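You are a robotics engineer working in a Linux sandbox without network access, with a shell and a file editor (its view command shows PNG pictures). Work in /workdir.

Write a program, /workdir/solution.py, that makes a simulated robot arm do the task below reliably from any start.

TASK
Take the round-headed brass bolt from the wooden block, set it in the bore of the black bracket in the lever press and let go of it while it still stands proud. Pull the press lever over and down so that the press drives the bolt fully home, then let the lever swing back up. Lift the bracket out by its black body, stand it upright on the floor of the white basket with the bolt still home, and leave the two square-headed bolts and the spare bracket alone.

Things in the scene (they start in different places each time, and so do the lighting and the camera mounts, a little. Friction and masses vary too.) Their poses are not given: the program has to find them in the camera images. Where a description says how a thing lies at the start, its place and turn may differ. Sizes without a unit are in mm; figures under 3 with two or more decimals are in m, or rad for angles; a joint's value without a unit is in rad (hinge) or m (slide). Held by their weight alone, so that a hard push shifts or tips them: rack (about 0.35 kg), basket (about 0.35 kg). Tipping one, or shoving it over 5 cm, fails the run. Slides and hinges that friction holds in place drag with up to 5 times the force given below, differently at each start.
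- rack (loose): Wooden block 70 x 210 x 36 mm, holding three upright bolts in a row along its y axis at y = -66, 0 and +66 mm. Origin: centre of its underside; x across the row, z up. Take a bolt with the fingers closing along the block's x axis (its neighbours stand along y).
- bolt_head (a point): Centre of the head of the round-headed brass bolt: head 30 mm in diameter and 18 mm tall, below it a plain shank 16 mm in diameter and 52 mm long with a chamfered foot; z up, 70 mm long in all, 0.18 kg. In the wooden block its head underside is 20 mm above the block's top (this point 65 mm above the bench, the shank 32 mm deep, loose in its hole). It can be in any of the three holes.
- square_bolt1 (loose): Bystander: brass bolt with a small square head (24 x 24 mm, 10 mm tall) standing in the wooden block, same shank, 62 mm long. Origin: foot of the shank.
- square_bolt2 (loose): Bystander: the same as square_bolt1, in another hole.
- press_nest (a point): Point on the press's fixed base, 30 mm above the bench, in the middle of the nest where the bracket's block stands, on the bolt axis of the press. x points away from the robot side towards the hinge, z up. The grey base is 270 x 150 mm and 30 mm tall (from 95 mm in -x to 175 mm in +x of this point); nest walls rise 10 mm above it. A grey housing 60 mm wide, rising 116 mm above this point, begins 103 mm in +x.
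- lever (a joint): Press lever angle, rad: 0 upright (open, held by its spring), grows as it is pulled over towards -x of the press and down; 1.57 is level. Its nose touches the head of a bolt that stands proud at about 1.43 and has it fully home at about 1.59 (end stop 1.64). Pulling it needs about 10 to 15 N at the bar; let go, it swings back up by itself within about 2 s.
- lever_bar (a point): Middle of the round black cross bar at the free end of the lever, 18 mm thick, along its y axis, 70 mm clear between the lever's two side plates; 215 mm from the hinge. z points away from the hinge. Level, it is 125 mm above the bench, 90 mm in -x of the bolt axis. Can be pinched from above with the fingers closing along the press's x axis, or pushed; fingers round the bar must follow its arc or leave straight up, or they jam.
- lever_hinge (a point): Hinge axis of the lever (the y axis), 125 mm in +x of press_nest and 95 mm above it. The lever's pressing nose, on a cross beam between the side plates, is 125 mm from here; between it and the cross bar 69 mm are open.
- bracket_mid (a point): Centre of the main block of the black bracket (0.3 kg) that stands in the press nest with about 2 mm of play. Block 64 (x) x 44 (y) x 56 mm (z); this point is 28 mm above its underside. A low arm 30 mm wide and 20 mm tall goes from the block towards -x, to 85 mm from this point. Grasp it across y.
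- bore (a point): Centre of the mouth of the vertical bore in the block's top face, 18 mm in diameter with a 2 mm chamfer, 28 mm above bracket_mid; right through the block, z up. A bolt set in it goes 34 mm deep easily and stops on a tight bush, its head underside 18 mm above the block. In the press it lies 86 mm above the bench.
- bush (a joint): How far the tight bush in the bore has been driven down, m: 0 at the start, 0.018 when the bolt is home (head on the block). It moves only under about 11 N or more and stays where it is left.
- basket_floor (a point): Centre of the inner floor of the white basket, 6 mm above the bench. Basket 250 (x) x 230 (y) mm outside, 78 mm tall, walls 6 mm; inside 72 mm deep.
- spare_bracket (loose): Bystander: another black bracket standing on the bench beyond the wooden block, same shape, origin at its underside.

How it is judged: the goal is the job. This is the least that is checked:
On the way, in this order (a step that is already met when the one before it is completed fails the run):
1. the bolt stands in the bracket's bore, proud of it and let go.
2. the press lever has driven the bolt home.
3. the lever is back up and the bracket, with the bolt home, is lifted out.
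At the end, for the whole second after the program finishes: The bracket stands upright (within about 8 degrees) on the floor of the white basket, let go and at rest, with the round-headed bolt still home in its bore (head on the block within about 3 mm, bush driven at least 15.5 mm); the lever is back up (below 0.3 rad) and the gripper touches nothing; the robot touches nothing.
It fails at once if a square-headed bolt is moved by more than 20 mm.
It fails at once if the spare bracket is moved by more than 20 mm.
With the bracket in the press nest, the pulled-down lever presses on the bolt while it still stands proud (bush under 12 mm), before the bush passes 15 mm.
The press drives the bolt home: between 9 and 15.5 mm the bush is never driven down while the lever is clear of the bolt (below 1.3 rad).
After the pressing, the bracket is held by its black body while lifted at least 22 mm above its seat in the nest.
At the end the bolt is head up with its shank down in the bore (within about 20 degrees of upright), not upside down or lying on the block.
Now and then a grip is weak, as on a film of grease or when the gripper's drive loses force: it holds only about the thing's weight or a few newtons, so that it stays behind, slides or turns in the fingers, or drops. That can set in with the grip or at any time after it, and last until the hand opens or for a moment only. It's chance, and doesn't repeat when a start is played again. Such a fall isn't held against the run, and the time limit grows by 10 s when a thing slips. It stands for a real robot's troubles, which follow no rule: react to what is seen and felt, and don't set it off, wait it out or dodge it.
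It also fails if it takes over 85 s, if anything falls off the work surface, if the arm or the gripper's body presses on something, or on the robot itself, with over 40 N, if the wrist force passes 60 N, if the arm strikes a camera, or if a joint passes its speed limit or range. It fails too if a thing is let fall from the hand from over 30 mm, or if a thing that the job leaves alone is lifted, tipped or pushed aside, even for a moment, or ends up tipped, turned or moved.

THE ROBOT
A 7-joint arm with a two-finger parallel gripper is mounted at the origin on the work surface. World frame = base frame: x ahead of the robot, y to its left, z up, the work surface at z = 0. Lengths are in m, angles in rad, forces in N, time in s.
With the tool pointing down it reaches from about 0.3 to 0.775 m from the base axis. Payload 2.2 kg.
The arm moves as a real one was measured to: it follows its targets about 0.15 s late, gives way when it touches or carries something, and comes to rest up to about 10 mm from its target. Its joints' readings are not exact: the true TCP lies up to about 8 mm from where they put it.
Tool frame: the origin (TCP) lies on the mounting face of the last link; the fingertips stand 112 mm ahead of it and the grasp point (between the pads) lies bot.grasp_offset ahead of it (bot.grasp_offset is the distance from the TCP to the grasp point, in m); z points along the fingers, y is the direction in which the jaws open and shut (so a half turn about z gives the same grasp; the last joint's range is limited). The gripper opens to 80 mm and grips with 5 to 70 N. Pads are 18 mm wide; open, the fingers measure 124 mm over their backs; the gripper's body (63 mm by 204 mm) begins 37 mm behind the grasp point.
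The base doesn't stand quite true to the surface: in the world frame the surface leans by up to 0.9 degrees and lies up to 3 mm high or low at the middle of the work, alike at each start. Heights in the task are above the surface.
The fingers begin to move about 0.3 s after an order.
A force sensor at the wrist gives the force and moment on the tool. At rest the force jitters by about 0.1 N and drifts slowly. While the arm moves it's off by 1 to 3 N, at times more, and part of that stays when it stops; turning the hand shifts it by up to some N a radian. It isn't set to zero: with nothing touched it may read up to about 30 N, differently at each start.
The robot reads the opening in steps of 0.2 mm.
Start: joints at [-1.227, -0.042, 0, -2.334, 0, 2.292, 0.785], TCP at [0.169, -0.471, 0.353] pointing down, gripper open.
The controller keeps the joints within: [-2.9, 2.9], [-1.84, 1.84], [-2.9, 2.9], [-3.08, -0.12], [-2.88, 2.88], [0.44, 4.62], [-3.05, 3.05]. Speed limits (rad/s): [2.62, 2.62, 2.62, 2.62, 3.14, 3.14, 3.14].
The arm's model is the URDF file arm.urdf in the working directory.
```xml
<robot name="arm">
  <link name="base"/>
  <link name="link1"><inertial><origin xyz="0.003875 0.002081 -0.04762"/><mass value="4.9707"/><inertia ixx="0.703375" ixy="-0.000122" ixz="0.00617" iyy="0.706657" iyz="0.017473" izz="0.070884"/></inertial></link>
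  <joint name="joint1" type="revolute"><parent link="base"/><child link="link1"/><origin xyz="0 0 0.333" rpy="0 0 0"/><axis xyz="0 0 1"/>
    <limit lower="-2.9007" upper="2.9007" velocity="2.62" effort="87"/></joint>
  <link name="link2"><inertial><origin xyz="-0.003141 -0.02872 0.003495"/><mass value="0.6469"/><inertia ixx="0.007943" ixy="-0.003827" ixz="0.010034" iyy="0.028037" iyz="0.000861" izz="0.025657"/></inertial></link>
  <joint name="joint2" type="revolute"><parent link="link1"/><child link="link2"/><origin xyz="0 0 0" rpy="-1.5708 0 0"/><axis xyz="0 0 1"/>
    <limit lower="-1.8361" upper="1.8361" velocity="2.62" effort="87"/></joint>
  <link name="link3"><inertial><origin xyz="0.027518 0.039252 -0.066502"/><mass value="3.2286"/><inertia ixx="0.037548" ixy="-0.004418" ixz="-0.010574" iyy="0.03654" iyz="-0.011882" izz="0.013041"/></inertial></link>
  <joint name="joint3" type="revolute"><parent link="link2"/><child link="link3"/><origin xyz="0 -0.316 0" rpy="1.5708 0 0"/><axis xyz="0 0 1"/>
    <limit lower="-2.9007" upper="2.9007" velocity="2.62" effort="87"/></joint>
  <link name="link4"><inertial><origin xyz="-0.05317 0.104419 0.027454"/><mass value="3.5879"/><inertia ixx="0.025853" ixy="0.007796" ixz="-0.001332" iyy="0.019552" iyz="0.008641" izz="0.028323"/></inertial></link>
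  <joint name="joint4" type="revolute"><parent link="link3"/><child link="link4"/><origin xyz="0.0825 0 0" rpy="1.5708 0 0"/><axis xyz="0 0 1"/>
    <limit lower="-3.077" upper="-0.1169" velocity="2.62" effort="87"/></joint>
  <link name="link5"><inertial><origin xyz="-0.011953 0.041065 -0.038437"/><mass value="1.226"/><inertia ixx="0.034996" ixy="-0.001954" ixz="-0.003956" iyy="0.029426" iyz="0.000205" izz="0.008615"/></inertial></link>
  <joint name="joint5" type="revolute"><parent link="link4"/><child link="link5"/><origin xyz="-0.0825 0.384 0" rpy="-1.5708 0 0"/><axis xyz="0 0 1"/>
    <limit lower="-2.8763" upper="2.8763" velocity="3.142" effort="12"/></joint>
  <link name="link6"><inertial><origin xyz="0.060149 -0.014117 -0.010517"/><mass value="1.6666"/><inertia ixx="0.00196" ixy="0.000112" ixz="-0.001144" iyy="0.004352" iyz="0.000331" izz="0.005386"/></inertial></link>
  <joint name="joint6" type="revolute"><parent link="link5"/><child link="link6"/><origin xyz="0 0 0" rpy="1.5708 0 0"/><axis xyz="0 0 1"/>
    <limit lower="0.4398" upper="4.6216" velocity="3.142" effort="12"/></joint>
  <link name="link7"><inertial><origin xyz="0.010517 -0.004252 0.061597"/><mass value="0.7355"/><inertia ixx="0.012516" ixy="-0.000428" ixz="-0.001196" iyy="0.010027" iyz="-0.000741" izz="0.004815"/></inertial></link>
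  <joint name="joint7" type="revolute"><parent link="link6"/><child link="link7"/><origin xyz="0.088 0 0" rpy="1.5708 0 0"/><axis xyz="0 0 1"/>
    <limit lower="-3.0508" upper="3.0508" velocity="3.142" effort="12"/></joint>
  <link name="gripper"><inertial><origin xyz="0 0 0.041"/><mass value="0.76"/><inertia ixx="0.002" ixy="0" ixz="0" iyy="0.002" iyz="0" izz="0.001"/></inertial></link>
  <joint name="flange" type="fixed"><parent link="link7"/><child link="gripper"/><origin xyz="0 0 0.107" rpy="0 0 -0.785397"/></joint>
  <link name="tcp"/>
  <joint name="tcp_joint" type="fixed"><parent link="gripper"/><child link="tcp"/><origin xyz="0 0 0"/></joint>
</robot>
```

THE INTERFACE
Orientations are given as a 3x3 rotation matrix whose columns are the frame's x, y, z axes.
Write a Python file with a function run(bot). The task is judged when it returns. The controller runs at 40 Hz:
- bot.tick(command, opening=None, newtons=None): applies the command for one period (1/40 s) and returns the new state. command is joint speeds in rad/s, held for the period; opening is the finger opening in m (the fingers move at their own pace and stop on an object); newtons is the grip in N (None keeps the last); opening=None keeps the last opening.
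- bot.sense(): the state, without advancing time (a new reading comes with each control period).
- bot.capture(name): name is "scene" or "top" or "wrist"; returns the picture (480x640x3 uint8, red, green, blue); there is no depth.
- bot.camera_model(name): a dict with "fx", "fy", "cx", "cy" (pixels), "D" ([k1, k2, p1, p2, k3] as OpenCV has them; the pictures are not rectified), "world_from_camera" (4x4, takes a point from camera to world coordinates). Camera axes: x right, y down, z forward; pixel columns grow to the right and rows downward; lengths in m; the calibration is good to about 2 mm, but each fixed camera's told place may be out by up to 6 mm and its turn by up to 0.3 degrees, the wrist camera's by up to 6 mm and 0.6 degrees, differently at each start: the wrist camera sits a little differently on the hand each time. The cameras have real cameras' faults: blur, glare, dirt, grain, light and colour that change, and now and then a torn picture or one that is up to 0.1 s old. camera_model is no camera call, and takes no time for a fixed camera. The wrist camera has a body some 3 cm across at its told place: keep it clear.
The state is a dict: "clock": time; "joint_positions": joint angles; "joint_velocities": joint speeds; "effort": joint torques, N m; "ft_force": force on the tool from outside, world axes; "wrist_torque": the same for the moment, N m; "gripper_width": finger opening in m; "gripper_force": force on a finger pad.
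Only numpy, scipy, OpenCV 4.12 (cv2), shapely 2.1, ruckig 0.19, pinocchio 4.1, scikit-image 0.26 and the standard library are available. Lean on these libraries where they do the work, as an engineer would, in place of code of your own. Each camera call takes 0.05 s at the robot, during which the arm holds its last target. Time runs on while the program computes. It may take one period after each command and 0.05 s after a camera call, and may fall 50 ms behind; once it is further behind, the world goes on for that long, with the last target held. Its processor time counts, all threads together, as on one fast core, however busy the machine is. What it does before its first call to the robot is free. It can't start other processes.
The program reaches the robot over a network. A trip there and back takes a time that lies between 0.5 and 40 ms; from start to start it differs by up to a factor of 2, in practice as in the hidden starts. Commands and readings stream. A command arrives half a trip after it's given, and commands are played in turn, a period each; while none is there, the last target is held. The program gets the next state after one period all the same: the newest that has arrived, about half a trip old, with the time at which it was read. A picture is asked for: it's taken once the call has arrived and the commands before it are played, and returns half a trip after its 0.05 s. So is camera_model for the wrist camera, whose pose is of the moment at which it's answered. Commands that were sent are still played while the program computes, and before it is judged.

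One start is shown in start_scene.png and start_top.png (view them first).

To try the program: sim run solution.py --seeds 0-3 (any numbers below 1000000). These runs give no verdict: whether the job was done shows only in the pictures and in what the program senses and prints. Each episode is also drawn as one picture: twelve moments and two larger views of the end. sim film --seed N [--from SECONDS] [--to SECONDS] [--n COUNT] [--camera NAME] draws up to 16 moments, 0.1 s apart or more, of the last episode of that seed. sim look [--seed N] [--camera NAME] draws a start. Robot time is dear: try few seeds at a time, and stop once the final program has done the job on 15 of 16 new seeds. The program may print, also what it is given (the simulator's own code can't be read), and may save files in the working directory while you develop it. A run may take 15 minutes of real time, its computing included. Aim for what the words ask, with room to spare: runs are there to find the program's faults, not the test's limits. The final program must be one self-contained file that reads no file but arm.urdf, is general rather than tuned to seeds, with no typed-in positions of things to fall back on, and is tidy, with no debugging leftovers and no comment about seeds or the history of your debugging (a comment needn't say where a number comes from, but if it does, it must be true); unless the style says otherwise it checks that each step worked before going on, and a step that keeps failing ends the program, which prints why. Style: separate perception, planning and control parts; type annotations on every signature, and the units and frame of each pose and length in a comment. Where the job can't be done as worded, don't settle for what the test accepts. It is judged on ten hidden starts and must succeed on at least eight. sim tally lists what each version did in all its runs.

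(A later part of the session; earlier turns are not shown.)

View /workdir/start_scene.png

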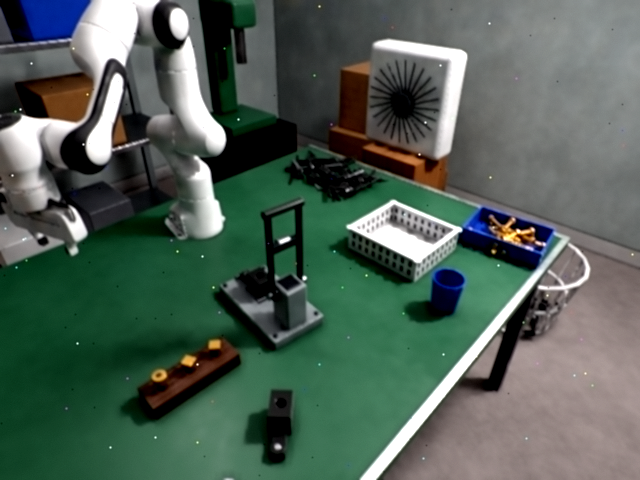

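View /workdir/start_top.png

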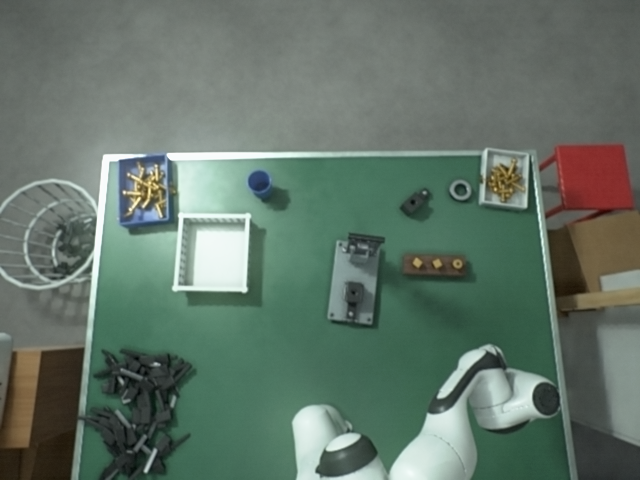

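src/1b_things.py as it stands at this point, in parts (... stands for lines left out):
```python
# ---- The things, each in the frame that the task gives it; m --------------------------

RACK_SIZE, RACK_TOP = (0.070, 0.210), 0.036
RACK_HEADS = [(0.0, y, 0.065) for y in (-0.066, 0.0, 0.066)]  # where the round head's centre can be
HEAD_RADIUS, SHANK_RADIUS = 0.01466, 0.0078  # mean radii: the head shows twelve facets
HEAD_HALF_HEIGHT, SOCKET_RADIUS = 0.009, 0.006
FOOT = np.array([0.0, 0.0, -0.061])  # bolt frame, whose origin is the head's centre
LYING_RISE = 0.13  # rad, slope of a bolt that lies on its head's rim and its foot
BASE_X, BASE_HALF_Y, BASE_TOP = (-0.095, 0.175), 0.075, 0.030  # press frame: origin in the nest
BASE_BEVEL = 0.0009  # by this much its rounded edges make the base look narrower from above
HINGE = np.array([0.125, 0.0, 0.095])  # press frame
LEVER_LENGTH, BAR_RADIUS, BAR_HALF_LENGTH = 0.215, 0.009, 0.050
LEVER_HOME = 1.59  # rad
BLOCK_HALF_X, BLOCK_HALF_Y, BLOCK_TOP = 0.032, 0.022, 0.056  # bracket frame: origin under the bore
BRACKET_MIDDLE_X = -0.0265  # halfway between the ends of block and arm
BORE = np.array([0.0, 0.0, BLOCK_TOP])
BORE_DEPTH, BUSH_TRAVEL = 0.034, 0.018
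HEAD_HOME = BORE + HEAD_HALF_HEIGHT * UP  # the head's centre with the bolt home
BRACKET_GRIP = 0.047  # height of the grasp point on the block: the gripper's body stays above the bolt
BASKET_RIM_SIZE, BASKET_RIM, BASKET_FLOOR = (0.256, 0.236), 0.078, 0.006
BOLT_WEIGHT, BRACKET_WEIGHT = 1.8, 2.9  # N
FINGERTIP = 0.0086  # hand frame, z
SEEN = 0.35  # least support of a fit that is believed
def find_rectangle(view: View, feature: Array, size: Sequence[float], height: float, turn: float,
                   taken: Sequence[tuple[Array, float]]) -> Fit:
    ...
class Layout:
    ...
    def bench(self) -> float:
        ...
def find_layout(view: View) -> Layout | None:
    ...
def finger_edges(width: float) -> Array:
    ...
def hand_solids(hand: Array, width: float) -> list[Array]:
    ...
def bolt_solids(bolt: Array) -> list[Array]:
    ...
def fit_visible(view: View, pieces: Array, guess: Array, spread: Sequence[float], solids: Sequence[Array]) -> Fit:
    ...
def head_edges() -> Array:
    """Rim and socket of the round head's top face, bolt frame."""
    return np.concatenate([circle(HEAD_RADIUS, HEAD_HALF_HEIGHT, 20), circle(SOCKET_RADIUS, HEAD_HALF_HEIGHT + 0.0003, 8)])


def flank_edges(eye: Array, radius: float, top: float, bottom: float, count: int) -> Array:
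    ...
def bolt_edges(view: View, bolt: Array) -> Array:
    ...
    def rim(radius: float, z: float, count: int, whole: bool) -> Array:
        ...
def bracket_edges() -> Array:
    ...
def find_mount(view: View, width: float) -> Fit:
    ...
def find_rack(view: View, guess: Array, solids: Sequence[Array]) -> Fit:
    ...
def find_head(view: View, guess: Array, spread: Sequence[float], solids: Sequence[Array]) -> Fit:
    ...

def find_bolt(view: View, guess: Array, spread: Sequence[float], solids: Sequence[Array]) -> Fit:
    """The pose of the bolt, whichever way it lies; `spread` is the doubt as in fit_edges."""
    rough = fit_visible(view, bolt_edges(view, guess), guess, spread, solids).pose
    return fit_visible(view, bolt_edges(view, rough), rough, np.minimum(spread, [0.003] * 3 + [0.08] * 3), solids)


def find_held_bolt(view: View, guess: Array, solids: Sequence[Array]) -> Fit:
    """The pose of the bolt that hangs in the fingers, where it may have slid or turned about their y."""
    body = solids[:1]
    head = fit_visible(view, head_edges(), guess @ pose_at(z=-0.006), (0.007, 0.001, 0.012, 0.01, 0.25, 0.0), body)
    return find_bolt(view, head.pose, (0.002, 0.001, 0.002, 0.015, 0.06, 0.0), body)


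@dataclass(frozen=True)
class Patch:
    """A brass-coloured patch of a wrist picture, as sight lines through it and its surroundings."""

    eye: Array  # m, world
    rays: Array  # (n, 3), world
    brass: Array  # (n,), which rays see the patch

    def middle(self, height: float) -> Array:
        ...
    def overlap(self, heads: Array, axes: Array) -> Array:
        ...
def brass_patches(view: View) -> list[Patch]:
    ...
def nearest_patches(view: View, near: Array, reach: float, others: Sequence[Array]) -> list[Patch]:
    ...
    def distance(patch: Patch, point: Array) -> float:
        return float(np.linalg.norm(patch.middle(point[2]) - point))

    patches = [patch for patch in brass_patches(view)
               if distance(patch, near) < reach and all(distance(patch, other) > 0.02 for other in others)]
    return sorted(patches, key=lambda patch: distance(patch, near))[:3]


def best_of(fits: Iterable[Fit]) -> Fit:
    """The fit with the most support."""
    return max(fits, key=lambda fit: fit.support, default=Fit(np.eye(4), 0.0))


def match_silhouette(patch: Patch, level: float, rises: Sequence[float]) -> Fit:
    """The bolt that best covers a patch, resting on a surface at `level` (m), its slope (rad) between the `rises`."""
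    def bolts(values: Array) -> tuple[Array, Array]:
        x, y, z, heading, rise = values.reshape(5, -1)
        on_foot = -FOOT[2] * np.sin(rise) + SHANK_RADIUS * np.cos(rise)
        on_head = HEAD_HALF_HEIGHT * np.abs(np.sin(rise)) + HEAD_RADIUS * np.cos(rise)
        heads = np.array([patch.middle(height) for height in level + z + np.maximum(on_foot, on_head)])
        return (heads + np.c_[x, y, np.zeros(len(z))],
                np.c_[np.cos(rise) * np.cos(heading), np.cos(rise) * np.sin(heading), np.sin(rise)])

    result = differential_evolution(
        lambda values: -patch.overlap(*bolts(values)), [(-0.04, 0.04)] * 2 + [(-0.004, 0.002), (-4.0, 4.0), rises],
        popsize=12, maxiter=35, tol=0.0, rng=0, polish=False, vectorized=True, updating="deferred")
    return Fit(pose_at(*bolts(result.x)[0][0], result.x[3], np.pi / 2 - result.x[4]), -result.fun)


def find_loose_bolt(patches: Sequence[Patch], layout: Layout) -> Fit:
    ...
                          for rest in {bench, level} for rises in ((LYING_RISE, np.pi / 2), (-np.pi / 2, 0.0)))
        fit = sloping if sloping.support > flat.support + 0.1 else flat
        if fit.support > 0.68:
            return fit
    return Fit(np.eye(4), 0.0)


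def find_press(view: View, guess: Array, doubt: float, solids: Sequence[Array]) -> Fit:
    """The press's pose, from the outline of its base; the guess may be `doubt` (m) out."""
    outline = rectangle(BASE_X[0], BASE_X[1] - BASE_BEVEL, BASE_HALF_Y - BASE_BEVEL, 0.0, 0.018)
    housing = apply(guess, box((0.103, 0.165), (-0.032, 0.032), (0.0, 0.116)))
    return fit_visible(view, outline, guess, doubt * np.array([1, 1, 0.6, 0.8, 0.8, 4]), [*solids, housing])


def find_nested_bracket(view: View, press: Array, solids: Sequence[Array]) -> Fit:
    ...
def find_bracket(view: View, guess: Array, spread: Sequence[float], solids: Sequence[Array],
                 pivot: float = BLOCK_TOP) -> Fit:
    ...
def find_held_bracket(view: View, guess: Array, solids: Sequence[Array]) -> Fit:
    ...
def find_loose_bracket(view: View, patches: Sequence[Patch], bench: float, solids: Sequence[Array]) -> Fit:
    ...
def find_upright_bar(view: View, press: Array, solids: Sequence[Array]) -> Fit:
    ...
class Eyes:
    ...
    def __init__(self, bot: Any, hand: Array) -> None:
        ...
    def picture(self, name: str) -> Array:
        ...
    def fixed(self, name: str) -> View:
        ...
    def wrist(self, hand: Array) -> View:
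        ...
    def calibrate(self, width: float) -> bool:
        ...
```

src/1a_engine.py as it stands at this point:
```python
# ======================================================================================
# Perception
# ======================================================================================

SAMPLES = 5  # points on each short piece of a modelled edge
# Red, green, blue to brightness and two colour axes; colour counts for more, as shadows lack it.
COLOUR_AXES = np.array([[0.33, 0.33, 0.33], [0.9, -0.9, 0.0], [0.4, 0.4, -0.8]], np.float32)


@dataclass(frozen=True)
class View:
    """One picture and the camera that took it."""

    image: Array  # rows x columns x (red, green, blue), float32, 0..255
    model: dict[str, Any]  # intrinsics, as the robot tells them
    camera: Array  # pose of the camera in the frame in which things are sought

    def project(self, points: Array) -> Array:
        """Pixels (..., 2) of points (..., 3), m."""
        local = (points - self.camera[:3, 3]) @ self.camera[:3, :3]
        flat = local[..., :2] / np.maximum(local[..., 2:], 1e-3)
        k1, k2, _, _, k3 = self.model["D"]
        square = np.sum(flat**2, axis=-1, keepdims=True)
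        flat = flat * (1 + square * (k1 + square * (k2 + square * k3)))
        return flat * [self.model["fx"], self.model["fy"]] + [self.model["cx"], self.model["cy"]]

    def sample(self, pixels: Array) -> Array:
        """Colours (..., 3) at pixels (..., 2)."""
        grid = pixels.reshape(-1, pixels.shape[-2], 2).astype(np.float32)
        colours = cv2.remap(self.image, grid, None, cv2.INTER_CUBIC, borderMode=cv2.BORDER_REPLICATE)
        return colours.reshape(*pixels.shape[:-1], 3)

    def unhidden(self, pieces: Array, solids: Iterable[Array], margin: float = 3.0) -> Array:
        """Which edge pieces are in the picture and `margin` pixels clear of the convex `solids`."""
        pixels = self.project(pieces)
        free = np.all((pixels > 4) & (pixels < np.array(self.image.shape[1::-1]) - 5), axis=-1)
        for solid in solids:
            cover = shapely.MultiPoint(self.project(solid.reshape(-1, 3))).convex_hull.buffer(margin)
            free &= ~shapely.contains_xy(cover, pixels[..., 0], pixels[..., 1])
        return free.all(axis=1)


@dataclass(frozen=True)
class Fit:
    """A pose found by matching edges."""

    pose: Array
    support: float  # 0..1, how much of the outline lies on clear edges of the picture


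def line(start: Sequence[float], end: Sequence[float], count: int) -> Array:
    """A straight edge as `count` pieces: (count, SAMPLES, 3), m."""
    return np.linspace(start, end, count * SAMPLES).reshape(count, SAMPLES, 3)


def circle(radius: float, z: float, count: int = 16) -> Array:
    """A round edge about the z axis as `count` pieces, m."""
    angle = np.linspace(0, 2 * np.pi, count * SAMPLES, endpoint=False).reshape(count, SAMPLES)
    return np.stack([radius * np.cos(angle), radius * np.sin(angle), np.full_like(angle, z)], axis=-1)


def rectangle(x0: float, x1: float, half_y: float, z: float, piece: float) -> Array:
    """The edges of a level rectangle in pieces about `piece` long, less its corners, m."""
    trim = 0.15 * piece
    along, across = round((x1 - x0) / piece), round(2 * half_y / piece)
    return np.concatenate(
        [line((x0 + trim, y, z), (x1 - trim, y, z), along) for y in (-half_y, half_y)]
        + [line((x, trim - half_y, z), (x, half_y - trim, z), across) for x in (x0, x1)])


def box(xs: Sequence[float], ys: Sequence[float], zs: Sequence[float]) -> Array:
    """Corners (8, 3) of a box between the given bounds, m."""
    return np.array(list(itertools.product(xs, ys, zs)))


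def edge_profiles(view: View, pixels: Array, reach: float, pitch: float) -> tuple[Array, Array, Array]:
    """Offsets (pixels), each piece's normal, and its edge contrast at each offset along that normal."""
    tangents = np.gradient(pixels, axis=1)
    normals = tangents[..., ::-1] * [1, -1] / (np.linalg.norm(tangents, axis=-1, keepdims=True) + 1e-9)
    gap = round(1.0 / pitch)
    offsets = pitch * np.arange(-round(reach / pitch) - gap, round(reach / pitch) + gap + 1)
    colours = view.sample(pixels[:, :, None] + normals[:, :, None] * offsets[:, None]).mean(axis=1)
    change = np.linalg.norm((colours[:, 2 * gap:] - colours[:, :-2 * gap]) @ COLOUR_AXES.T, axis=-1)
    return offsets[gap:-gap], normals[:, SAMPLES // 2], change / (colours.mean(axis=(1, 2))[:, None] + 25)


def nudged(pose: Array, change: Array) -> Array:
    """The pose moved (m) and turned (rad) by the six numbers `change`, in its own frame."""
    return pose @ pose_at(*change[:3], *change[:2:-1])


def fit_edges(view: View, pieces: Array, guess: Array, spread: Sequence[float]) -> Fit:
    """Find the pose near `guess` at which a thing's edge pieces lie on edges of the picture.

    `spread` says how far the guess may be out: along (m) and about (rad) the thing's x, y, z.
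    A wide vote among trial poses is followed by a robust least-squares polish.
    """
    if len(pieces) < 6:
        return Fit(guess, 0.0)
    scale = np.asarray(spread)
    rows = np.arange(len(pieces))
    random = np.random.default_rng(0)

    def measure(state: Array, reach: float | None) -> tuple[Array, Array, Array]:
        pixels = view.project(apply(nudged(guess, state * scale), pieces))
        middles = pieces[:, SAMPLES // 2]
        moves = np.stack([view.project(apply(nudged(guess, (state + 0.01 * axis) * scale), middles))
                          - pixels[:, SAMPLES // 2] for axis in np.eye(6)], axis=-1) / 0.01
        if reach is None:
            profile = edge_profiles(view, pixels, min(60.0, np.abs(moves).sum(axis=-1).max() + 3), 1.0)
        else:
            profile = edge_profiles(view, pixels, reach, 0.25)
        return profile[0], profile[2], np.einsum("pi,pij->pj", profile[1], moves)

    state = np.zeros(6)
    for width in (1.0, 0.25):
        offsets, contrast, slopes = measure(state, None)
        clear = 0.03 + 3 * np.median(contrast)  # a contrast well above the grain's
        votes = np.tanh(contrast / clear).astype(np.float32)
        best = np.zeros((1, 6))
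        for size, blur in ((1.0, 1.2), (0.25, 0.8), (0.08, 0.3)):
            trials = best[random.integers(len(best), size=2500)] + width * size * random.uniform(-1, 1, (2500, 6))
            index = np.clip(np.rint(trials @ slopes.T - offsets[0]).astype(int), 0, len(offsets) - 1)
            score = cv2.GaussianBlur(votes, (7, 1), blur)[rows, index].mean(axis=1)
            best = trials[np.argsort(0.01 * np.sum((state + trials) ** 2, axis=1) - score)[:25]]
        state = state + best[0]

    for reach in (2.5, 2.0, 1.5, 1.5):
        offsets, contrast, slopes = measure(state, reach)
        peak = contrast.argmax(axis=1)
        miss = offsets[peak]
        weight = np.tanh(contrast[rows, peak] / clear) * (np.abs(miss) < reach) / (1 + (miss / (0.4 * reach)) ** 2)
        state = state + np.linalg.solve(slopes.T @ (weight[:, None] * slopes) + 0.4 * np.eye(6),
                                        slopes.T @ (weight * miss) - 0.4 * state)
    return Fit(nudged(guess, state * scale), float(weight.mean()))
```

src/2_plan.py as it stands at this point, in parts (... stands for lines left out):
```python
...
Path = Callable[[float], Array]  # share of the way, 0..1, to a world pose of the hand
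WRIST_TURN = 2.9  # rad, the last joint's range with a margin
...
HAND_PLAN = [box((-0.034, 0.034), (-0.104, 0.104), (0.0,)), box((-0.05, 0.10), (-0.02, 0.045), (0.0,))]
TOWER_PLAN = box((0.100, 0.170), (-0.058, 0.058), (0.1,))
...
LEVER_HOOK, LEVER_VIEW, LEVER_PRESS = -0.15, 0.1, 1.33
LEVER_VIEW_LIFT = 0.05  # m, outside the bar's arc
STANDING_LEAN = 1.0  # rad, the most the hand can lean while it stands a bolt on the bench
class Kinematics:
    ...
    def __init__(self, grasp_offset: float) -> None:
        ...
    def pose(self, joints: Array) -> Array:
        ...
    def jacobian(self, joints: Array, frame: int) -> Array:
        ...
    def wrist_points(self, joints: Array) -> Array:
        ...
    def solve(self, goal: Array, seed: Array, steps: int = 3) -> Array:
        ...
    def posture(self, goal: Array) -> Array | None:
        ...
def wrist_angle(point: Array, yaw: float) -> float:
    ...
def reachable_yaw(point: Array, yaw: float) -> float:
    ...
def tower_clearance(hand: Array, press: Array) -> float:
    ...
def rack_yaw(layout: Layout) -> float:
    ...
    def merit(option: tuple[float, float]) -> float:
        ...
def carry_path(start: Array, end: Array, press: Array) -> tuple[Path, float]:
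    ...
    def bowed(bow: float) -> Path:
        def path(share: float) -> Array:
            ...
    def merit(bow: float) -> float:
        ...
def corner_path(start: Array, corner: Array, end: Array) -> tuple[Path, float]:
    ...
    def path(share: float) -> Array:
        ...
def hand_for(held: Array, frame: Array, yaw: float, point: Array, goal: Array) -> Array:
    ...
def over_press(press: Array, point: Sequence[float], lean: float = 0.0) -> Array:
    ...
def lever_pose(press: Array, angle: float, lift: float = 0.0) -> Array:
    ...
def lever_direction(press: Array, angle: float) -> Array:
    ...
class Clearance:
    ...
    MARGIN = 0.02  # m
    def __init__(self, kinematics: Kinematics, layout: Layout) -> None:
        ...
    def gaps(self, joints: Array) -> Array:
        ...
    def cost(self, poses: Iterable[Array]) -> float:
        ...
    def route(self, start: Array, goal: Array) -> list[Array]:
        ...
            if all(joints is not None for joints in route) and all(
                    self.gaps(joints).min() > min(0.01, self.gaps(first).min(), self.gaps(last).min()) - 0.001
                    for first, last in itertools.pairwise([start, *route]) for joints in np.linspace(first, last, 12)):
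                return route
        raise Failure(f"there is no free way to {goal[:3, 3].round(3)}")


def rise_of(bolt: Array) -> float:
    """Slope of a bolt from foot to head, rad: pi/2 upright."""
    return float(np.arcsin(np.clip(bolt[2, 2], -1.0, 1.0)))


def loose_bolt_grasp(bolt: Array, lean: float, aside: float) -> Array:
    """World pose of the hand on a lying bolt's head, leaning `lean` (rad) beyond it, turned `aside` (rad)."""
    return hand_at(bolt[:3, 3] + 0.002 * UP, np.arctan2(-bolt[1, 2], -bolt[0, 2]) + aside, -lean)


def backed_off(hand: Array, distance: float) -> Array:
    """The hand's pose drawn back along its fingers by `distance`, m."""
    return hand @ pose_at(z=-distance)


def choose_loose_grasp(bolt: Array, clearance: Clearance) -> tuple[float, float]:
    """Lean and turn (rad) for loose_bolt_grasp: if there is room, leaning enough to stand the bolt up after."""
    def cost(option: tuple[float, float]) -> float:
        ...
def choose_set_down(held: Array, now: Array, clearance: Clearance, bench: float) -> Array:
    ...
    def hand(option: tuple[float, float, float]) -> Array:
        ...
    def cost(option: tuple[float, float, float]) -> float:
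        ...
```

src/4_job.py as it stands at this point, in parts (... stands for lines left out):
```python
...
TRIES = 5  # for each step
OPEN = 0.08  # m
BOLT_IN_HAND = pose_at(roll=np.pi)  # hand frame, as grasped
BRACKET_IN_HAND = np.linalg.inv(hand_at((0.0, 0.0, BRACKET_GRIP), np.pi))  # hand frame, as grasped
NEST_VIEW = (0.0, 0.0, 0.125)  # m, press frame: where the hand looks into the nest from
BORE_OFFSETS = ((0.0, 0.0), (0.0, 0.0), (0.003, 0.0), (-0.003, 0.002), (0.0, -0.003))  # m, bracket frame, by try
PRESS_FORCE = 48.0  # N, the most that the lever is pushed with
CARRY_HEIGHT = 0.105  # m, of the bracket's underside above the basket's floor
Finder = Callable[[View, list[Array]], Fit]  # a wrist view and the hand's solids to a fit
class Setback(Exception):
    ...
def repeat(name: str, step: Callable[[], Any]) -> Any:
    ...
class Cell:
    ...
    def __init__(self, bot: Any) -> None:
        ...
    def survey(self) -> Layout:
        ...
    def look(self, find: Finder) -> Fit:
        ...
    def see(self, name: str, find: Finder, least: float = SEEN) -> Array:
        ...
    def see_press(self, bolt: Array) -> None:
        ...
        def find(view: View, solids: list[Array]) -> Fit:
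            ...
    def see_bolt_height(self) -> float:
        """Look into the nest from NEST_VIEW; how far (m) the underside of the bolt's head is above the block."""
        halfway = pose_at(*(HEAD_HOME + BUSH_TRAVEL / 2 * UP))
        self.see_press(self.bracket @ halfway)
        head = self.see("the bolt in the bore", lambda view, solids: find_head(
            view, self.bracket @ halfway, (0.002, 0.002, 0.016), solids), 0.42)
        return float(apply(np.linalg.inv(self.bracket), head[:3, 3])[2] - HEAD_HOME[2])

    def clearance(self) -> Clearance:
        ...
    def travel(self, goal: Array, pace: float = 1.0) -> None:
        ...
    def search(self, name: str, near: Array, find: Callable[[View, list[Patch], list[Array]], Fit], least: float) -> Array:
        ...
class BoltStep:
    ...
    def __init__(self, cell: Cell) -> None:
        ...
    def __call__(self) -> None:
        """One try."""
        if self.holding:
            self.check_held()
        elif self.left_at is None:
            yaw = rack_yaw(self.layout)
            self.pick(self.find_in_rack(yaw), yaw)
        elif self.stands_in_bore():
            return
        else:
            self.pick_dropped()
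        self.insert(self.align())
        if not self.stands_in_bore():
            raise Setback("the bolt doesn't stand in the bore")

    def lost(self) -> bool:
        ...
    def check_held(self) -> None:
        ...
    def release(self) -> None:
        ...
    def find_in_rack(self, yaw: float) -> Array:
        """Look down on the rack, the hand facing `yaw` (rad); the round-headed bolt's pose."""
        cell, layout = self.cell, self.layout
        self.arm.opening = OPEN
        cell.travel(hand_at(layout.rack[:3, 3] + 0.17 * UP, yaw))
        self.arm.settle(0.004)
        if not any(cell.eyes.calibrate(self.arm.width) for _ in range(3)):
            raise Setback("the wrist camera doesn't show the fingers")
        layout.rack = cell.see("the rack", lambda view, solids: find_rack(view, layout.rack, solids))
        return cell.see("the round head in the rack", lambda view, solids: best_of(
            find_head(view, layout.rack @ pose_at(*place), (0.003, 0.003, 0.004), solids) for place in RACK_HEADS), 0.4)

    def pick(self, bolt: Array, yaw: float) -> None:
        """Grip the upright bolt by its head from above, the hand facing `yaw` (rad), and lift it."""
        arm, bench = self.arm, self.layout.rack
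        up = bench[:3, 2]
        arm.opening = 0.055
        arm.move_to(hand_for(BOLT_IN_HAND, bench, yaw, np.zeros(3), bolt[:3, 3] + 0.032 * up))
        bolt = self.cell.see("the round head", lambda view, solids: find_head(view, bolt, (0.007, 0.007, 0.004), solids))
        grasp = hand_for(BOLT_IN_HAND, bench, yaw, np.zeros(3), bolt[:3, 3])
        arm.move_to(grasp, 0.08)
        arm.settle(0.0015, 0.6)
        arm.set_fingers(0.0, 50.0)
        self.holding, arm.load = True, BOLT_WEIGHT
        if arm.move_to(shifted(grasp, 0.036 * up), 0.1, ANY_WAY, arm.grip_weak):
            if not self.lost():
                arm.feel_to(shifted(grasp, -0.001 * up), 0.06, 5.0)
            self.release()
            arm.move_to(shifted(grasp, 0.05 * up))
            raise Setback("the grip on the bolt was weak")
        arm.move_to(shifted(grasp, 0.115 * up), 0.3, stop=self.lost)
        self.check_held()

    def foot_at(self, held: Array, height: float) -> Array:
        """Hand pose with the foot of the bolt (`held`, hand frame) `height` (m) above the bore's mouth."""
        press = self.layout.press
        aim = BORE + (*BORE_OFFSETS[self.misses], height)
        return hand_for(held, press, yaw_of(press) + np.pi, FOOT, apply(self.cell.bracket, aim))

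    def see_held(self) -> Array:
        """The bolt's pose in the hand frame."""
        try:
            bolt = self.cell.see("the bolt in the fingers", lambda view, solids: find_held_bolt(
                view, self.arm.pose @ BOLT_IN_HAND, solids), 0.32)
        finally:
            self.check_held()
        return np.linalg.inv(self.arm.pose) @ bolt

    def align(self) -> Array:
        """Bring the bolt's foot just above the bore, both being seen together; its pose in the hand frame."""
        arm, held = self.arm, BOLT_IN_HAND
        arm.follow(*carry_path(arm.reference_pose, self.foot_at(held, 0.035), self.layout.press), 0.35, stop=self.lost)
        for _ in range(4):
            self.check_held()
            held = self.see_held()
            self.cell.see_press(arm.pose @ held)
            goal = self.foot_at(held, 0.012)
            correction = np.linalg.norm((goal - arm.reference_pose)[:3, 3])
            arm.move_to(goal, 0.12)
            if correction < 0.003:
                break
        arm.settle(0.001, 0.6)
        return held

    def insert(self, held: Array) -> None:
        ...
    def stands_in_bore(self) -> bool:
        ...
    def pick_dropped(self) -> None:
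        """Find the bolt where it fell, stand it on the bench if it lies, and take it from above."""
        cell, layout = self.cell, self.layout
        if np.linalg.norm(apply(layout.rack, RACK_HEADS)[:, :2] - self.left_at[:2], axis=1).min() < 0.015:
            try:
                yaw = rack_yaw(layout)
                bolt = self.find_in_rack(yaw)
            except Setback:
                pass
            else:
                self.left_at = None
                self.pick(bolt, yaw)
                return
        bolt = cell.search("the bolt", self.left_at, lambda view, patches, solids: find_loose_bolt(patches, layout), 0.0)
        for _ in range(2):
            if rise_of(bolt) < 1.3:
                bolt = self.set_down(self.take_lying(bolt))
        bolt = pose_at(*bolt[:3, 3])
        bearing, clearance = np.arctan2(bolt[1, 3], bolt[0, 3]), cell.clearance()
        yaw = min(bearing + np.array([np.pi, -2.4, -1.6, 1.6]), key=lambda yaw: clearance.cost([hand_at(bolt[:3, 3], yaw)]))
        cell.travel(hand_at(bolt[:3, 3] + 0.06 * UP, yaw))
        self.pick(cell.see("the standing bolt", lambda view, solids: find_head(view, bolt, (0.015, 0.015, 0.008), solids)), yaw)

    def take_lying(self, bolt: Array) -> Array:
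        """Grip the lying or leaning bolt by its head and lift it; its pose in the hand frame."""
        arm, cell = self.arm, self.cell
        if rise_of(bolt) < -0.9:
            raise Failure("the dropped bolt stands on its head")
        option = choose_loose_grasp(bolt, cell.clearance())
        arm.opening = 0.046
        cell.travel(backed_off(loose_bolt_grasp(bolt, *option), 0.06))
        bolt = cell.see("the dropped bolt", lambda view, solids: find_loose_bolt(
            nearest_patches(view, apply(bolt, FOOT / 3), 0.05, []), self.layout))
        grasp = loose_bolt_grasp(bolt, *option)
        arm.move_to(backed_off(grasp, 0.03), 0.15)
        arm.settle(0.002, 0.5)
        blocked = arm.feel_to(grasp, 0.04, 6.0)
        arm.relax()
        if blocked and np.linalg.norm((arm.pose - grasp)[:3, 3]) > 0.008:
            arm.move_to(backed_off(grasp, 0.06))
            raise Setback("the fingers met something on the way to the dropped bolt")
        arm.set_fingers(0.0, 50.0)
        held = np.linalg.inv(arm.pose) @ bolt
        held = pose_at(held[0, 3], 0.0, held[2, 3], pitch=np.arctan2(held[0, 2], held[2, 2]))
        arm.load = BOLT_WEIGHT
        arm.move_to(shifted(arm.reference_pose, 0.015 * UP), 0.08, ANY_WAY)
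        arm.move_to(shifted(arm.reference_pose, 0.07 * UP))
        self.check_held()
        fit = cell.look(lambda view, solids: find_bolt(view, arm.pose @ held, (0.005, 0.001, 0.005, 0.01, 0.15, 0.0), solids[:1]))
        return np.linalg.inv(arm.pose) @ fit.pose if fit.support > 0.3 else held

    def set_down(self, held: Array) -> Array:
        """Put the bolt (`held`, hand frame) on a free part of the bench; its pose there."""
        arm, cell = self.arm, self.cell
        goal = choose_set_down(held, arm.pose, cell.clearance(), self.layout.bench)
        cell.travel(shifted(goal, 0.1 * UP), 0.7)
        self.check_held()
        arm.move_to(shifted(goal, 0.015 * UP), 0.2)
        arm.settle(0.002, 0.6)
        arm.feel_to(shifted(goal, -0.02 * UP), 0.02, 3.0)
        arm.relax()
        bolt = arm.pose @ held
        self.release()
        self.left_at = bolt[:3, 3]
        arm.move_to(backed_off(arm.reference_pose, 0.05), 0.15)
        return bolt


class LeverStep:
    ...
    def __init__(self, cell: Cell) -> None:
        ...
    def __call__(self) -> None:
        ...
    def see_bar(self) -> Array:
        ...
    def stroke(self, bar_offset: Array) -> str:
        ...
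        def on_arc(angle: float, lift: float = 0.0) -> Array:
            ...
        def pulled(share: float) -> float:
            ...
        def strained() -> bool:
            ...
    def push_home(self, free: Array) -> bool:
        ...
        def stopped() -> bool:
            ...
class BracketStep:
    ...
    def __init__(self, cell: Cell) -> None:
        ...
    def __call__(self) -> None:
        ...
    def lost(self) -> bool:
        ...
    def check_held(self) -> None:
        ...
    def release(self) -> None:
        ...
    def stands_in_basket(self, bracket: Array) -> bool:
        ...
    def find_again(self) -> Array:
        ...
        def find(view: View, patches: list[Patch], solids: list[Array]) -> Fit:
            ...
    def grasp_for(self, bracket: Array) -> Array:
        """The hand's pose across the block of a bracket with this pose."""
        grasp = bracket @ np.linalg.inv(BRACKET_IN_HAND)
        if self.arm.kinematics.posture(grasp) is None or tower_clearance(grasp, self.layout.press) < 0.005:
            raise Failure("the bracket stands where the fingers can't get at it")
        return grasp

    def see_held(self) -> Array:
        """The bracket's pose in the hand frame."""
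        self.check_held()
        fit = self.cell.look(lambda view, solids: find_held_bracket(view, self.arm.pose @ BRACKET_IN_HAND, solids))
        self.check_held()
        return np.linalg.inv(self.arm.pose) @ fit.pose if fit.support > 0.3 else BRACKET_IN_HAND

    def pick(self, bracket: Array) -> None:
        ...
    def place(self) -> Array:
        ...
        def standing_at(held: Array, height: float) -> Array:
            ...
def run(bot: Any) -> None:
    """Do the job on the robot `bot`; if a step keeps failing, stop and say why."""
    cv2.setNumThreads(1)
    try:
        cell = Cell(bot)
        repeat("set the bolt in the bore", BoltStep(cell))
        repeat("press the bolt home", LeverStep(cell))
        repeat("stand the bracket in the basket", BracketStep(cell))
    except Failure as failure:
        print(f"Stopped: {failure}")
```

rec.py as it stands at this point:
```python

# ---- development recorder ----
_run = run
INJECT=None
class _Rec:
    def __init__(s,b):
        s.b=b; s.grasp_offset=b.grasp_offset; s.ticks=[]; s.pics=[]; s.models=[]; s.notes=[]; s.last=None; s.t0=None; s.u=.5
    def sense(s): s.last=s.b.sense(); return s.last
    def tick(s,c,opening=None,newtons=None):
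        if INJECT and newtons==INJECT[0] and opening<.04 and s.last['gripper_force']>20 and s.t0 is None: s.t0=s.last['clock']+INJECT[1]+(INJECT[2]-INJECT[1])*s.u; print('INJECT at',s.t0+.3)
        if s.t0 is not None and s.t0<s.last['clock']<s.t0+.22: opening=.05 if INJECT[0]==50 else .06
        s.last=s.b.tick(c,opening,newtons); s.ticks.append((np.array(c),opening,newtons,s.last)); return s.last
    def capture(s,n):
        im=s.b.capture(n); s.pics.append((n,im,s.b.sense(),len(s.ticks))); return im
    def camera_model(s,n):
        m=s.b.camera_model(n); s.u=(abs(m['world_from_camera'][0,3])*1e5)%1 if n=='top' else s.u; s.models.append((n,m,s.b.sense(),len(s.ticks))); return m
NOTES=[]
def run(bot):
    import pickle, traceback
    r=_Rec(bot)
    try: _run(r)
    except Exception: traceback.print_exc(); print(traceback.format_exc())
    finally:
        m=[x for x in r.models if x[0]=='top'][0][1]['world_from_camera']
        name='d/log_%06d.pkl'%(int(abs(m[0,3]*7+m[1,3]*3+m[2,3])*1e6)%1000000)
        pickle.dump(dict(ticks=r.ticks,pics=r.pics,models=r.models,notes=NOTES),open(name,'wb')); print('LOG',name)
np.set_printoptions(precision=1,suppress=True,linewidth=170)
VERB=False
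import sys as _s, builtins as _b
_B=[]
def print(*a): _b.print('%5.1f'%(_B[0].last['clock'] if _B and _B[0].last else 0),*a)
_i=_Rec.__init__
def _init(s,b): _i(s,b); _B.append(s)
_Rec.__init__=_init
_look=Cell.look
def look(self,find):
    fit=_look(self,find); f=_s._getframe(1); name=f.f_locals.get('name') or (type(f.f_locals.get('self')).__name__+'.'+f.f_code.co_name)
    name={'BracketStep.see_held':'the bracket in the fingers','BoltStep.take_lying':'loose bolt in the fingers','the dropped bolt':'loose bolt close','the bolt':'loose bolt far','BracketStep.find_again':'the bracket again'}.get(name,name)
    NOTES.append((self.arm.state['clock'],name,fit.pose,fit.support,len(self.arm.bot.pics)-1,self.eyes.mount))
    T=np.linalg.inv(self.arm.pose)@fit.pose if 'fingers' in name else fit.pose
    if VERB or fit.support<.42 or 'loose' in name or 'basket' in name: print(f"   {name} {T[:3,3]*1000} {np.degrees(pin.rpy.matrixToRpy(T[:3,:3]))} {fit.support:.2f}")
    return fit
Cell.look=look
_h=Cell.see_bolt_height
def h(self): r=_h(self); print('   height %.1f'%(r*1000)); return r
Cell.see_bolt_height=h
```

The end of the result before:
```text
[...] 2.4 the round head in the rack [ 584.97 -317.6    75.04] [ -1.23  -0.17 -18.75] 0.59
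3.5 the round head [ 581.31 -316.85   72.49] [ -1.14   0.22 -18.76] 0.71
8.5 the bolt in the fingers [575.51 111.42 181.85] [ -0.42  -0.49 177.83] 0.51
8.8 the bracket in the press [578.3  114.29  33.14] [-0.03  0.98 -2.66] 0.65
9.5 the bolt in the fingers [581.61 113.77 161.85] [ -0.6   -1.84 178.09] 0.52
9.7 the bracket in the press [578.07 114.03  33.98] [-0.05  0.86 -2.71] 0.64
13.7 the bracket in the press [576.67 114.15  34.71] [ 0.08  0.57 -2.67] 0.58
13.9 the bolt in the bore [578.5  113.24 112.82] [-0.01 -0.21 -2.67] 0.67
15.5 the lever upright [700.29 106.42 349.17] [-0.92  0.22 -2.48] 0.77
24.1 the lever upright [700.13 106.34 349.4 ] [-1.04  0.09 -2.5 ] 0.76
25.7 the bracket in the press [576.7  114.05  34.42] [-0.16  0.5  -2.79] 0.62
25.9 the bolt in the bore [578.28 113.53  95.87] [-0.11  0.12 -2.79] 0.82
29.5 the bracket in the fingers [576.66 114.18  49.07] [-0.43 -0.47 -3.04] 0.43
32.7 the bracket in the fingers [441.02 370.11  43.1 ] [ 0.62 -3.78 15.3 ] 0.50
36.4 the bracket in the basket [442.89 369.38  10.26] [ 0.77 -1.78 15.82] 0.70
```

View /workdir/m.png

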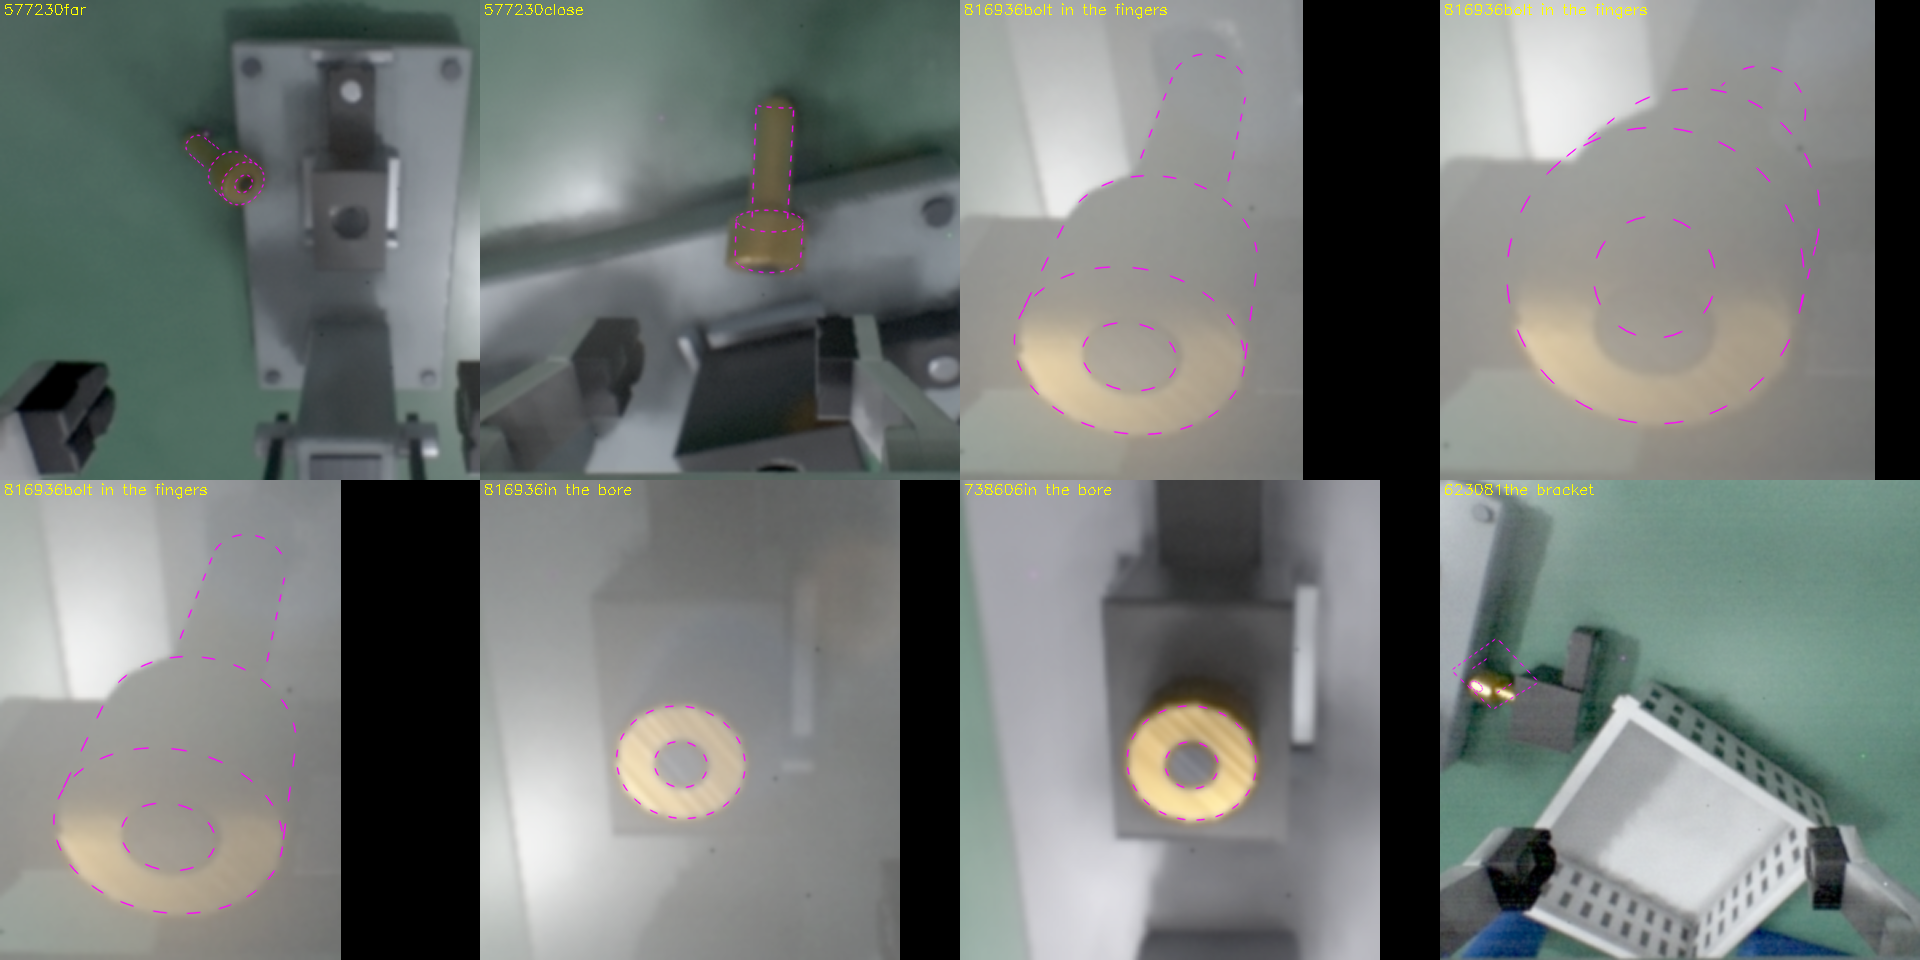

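```bash
cd /workdir; python - <<'E'
s=open('src/1b_things.py').read()
a=s.index("def find_held_bolt"); b=s.index("@dataclass(frozen=True)\nclass Patch")
s=s[:a]+'''def find_held_bolt(view: View, guess: Array, solids: Sequence[Array]) -> Fit:
    """The pose of the bolt in the fingers: about as grasped, unless it has clearly slid or turned."""
    body = solids[:1]
    still = find_bolt(view, guess, (0.004, 0.001, 0.005, 0.015, 0.015, 0.0), body)
    head = fit_visible(view, head_edges(), guess @ pose_at(z=-0.006), (0.007, 0.001, 0.012, 0.01, 0.25, 0.0), body)
    moved = find_bolt(view, head.pose, (0.002, 0.001, 0.002, 0.015, 0.06, 0.0), body)
    return moved if moved.support > still.support + 0.08 else still


'''+s[b:]
a=s.index("def best_of"); b=s.index("def match_silhouette"); best=s[a:b]; s=s[:a]+s[b:]
s=s.replace("def match_silhouette",'''def rise_of(bolt: Array) -> float:
    """Slope of a bolt from foot to head, rad: pi/2 upright."""
    return float(np.arcsin(np.clip(bolt[2, 2], -1.0, 1.0)))


def resting_height(rise: Array | float) -> Array:
    """Height (m) of the head's centre above the lowest point of a bolt with the slope `rise` (rad)."""
    return np.maximum(-FOOT[2] * np.sin(rise) + SHANK_RADIUS * np.cos(rise),
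                      HEAD_HALF_HEIGHT * np.abs(np.sin(rise)) + HEAD_RADIUS * np.cos(rise))


def match_silhouette''')
a=s.index("        on_foot = "); b=s.index("        heads = np.array([patch.middle")
s=s[:a]+s[b:].replace("np.maximum(on_foot, on_head)","resting_height(rise)",1)
s=s.replace("def find_press(",'''def refine_loose_bolt(view: View, bolt: Array) -> Fit:
    """The pose of a dropped bolt from close by; it rests as in the rough pose `bolt`."""
    rise = rise_of(bolt)
    return best_of(match_silhouette(patch, bolt[2, 3] - resting_height(rise), (rise - 0.04, rise + 0.04))
                   for patch in nearest_patches(view, apply(bolt, FOOT / 3), 0.05, []))


def find_press(''')
open('src/1b_things.py','w').write(s)
e=open('src/1a_engine.py').read()
e=e.replace("def line(",best+"def line(",1).replace("clear = 0.03 + 3 *","clear = 0.015 + 3.5 *")
open('src/1a_engine.py','w').write(e)
p=open('src/2_plan.py').read()
a=p.index("def rise_of"); b=p.index("def loose_bolt_grasp"); p=p[:a]+p[b:]
open('src/2_plan.py','w').write(p)
j=open('src/4_job.py').read()
j=j.replace('''lambda view, solids: find_loose_bolt(
            nearest_patches(view, apply(bolt, FOOT / 3), 0.05, []), self.layout))''','''lambda view, solids: refine_loose_bolt(view, bolt), 0.6)''')
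j=j.replace('''        for _ in range(2):
            if rise_of''','''        self.left_at = bolt[:3, 3]
        for _ in range(2):
            if rise_of''')
a=j.index("    def see_held(self) -> Array:\n        \"\"\"The bolt's"); b=j.index("    def align")
j=j[:a]+'''    def see_held(self, held: Array) -> Array:
        """The bolt's pose in the hand frame; `held`, the last one known, if glare hides it."""
        self.check_held()
        fit = self.cell.look(lambda view, solids: find_held_bolt(view, self.arm.pose @ BOLT_IN_HAND, solids))
        self.check_held()
        return np.linalg.inv(self.arm.pose) @ fit.pose if fit.support > 0.3 else held

'''+j[b:]
j=j.replace("            self.check_held()\n            held = self.see_held()\n","            held = self.see_held(held)\n")
j=j.replace("        arm.settle(0.001, 0.6)\n        return held","        arm.settle(0.001, 0.6)\n        self.check_held()\n        return held")
open('src/4_job.py','w').write(j)
r=open('rec.py').read(); r=r.replace("name={'Br","name={'BoltStep.see_held':'the bolt in the fingers','Br"); open('rec.py','w').write(r)
E
cat > rescore.py <<'E'
exec(open('dev.py').read())
import multiprocessing as mp
def VV(d,i,mount): p=d['pics'][i]; h=KIN.pose(p[2]['joint_positions']); return View(prep(p[1]),d['model'],h@mount),h,hand_solids(h,p[2]['gripper_width'])
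def one(f):
    d=load(f); R=[]
    if not d['notes'] or len(d['notes'][0])!=6: return R
    rng=np.random.default_rng(1); press=None; first=True
    def add(k,r,T): R.append((k,f[6:12],t,r.support,np.linalg.norm((r.pose-T)[:3,3])*1000,np.degrees(pin.rpy.matrixToRpy(r.pose[:3,:3]))[1]))
    for t,nm,T,sup,i,mount in d['notes']:
        if nm=='press': continue
        v,h,so=VV(d,i,mount)
        if nm=='the rack':
            rack=T; add('rack',find_rack(v,T@pose_at(*rng.uniform(-.015,.015,2),-.009,rng.uniform(-.04,.04)),so),T)
            m=find_mount(View(v.image,d['model'],d['mount']),.08); add('mount',m,mount)
        if nm=='the round head in the rack':
            F=sorted((find_head(v,rack@pose_at(*p),(.003,.003,.004),so) for p in RACK_HEADS),key=lambda f:-f.support); add('round',F[0],T); add('square',F[1],F[1].pose)
        if nm=='the round head': add('head',find_head(v,T@pose_at(.002,.002),(.007,.007,.004),so),T)
        if nm=='the bolt in the fingers':
            r=find_held_bolt(v,h@pose_at(roll=np.pi),so); bolt=T; add('held' if sup>.3 else 'held?',Fit(r.pose@pose_at(*FOOT),r.support),T@pose_at(*FOOT))
        if nm=='the bracket in the press':
            s2=so+bolt_solids(bolt if d['pics'][i][2]['gripper_width']<.04 else T@pose_at(z=.074))
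            if first: p=find_press(v,pose_at(*(T[:3,3]+np.r_[rng.uniform(-.015,.015,2),-.004]),yaw_of(T)+rng.uniform(-.04,.04)),.025,s2); add('press1',p,T); first=False
            else: p=find_press(v,press,.008,s2); add('press',p,T)
            press=p.pose; b=find_nested_bracket(v,press,s2); add('nest',Fit(b.pose@pose_at(*BORE),b.support),T@pose_at(*BORE)); br=b.pose
        if nm=='the bolt in the bore': add('bore' if sup>.42 else 'empty',find_head(v,br@pose_at(z=.074),(.002,.002,.016),so),T)
        if 'lever' in nm: add('lever',find_upright_bar(v,press,so),T)
        if nm=='the bracket in the fingers': add('hbr',find_held_bracket(v,h@np.linalg.inv(hand_at((0,0,.047),np.pi)),so),h@np.linalg.inv(hand_at((0,0,.045),np.pi)))
        if 'basket' in nm: add('basket',find_bracket(v,T@pose_at(.003,.002),(.01,.01,.01,.06,.06,.1),so),T)
    return R
with mp.Pool(4) as P: R=sum(P.map(one,sorted(glob.glob('d/log*'))),[])
for k in dict.fromkeys(r[0] for r in R):
    X=[r for r in R if r[0]==k]; A=np.array([r[3:] for r in X])
    print('%-7s n%3d'%(k,len(X)),'sup',np.percentile(A[:,0],[0,10,50,100]),'err',np.percentile(A[:,1],[50,90,100]),'pitch',np.percentile(A[:,2],[0,10,50,90,100]),[(r[1],round(r[2],1),round(float(r[4]),1)) for r in sorted(X,key=lambda r:-r[4])[:2]])
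E
OMP_NUM_THREADS=1 python rescore.py
```

```text
multiprocessing.pool.RemoteTraceback: 
"""
Traceback (most recent call last):
  File "/workdir/rescore.py", line 21, in one
    s2=so+bolt_solids(bolt if d['pics'][i][2]['gripper_width']<.04 else T@pose_at(z=.074))
                      ^^^^
UnboundLocalError: cannot access local variable 'bolt' where it is not associated with a value
"""

The above exception was the direct cause of the following exception:

Traceback (most recent call last):
  File "/workdir/rescore.py", line 30, in <module>
    with mp.Pool(4) as P: R=sum(P.map(one,sorted(glob.glob('d/log*'))),[])
                                ~~~~~^^^^^^^^^^^^^^^^^^^^^^^^^^^^^^^^^
UnboundLocalError: cannot access local variable 'bolt' where it is not associated with a value
```

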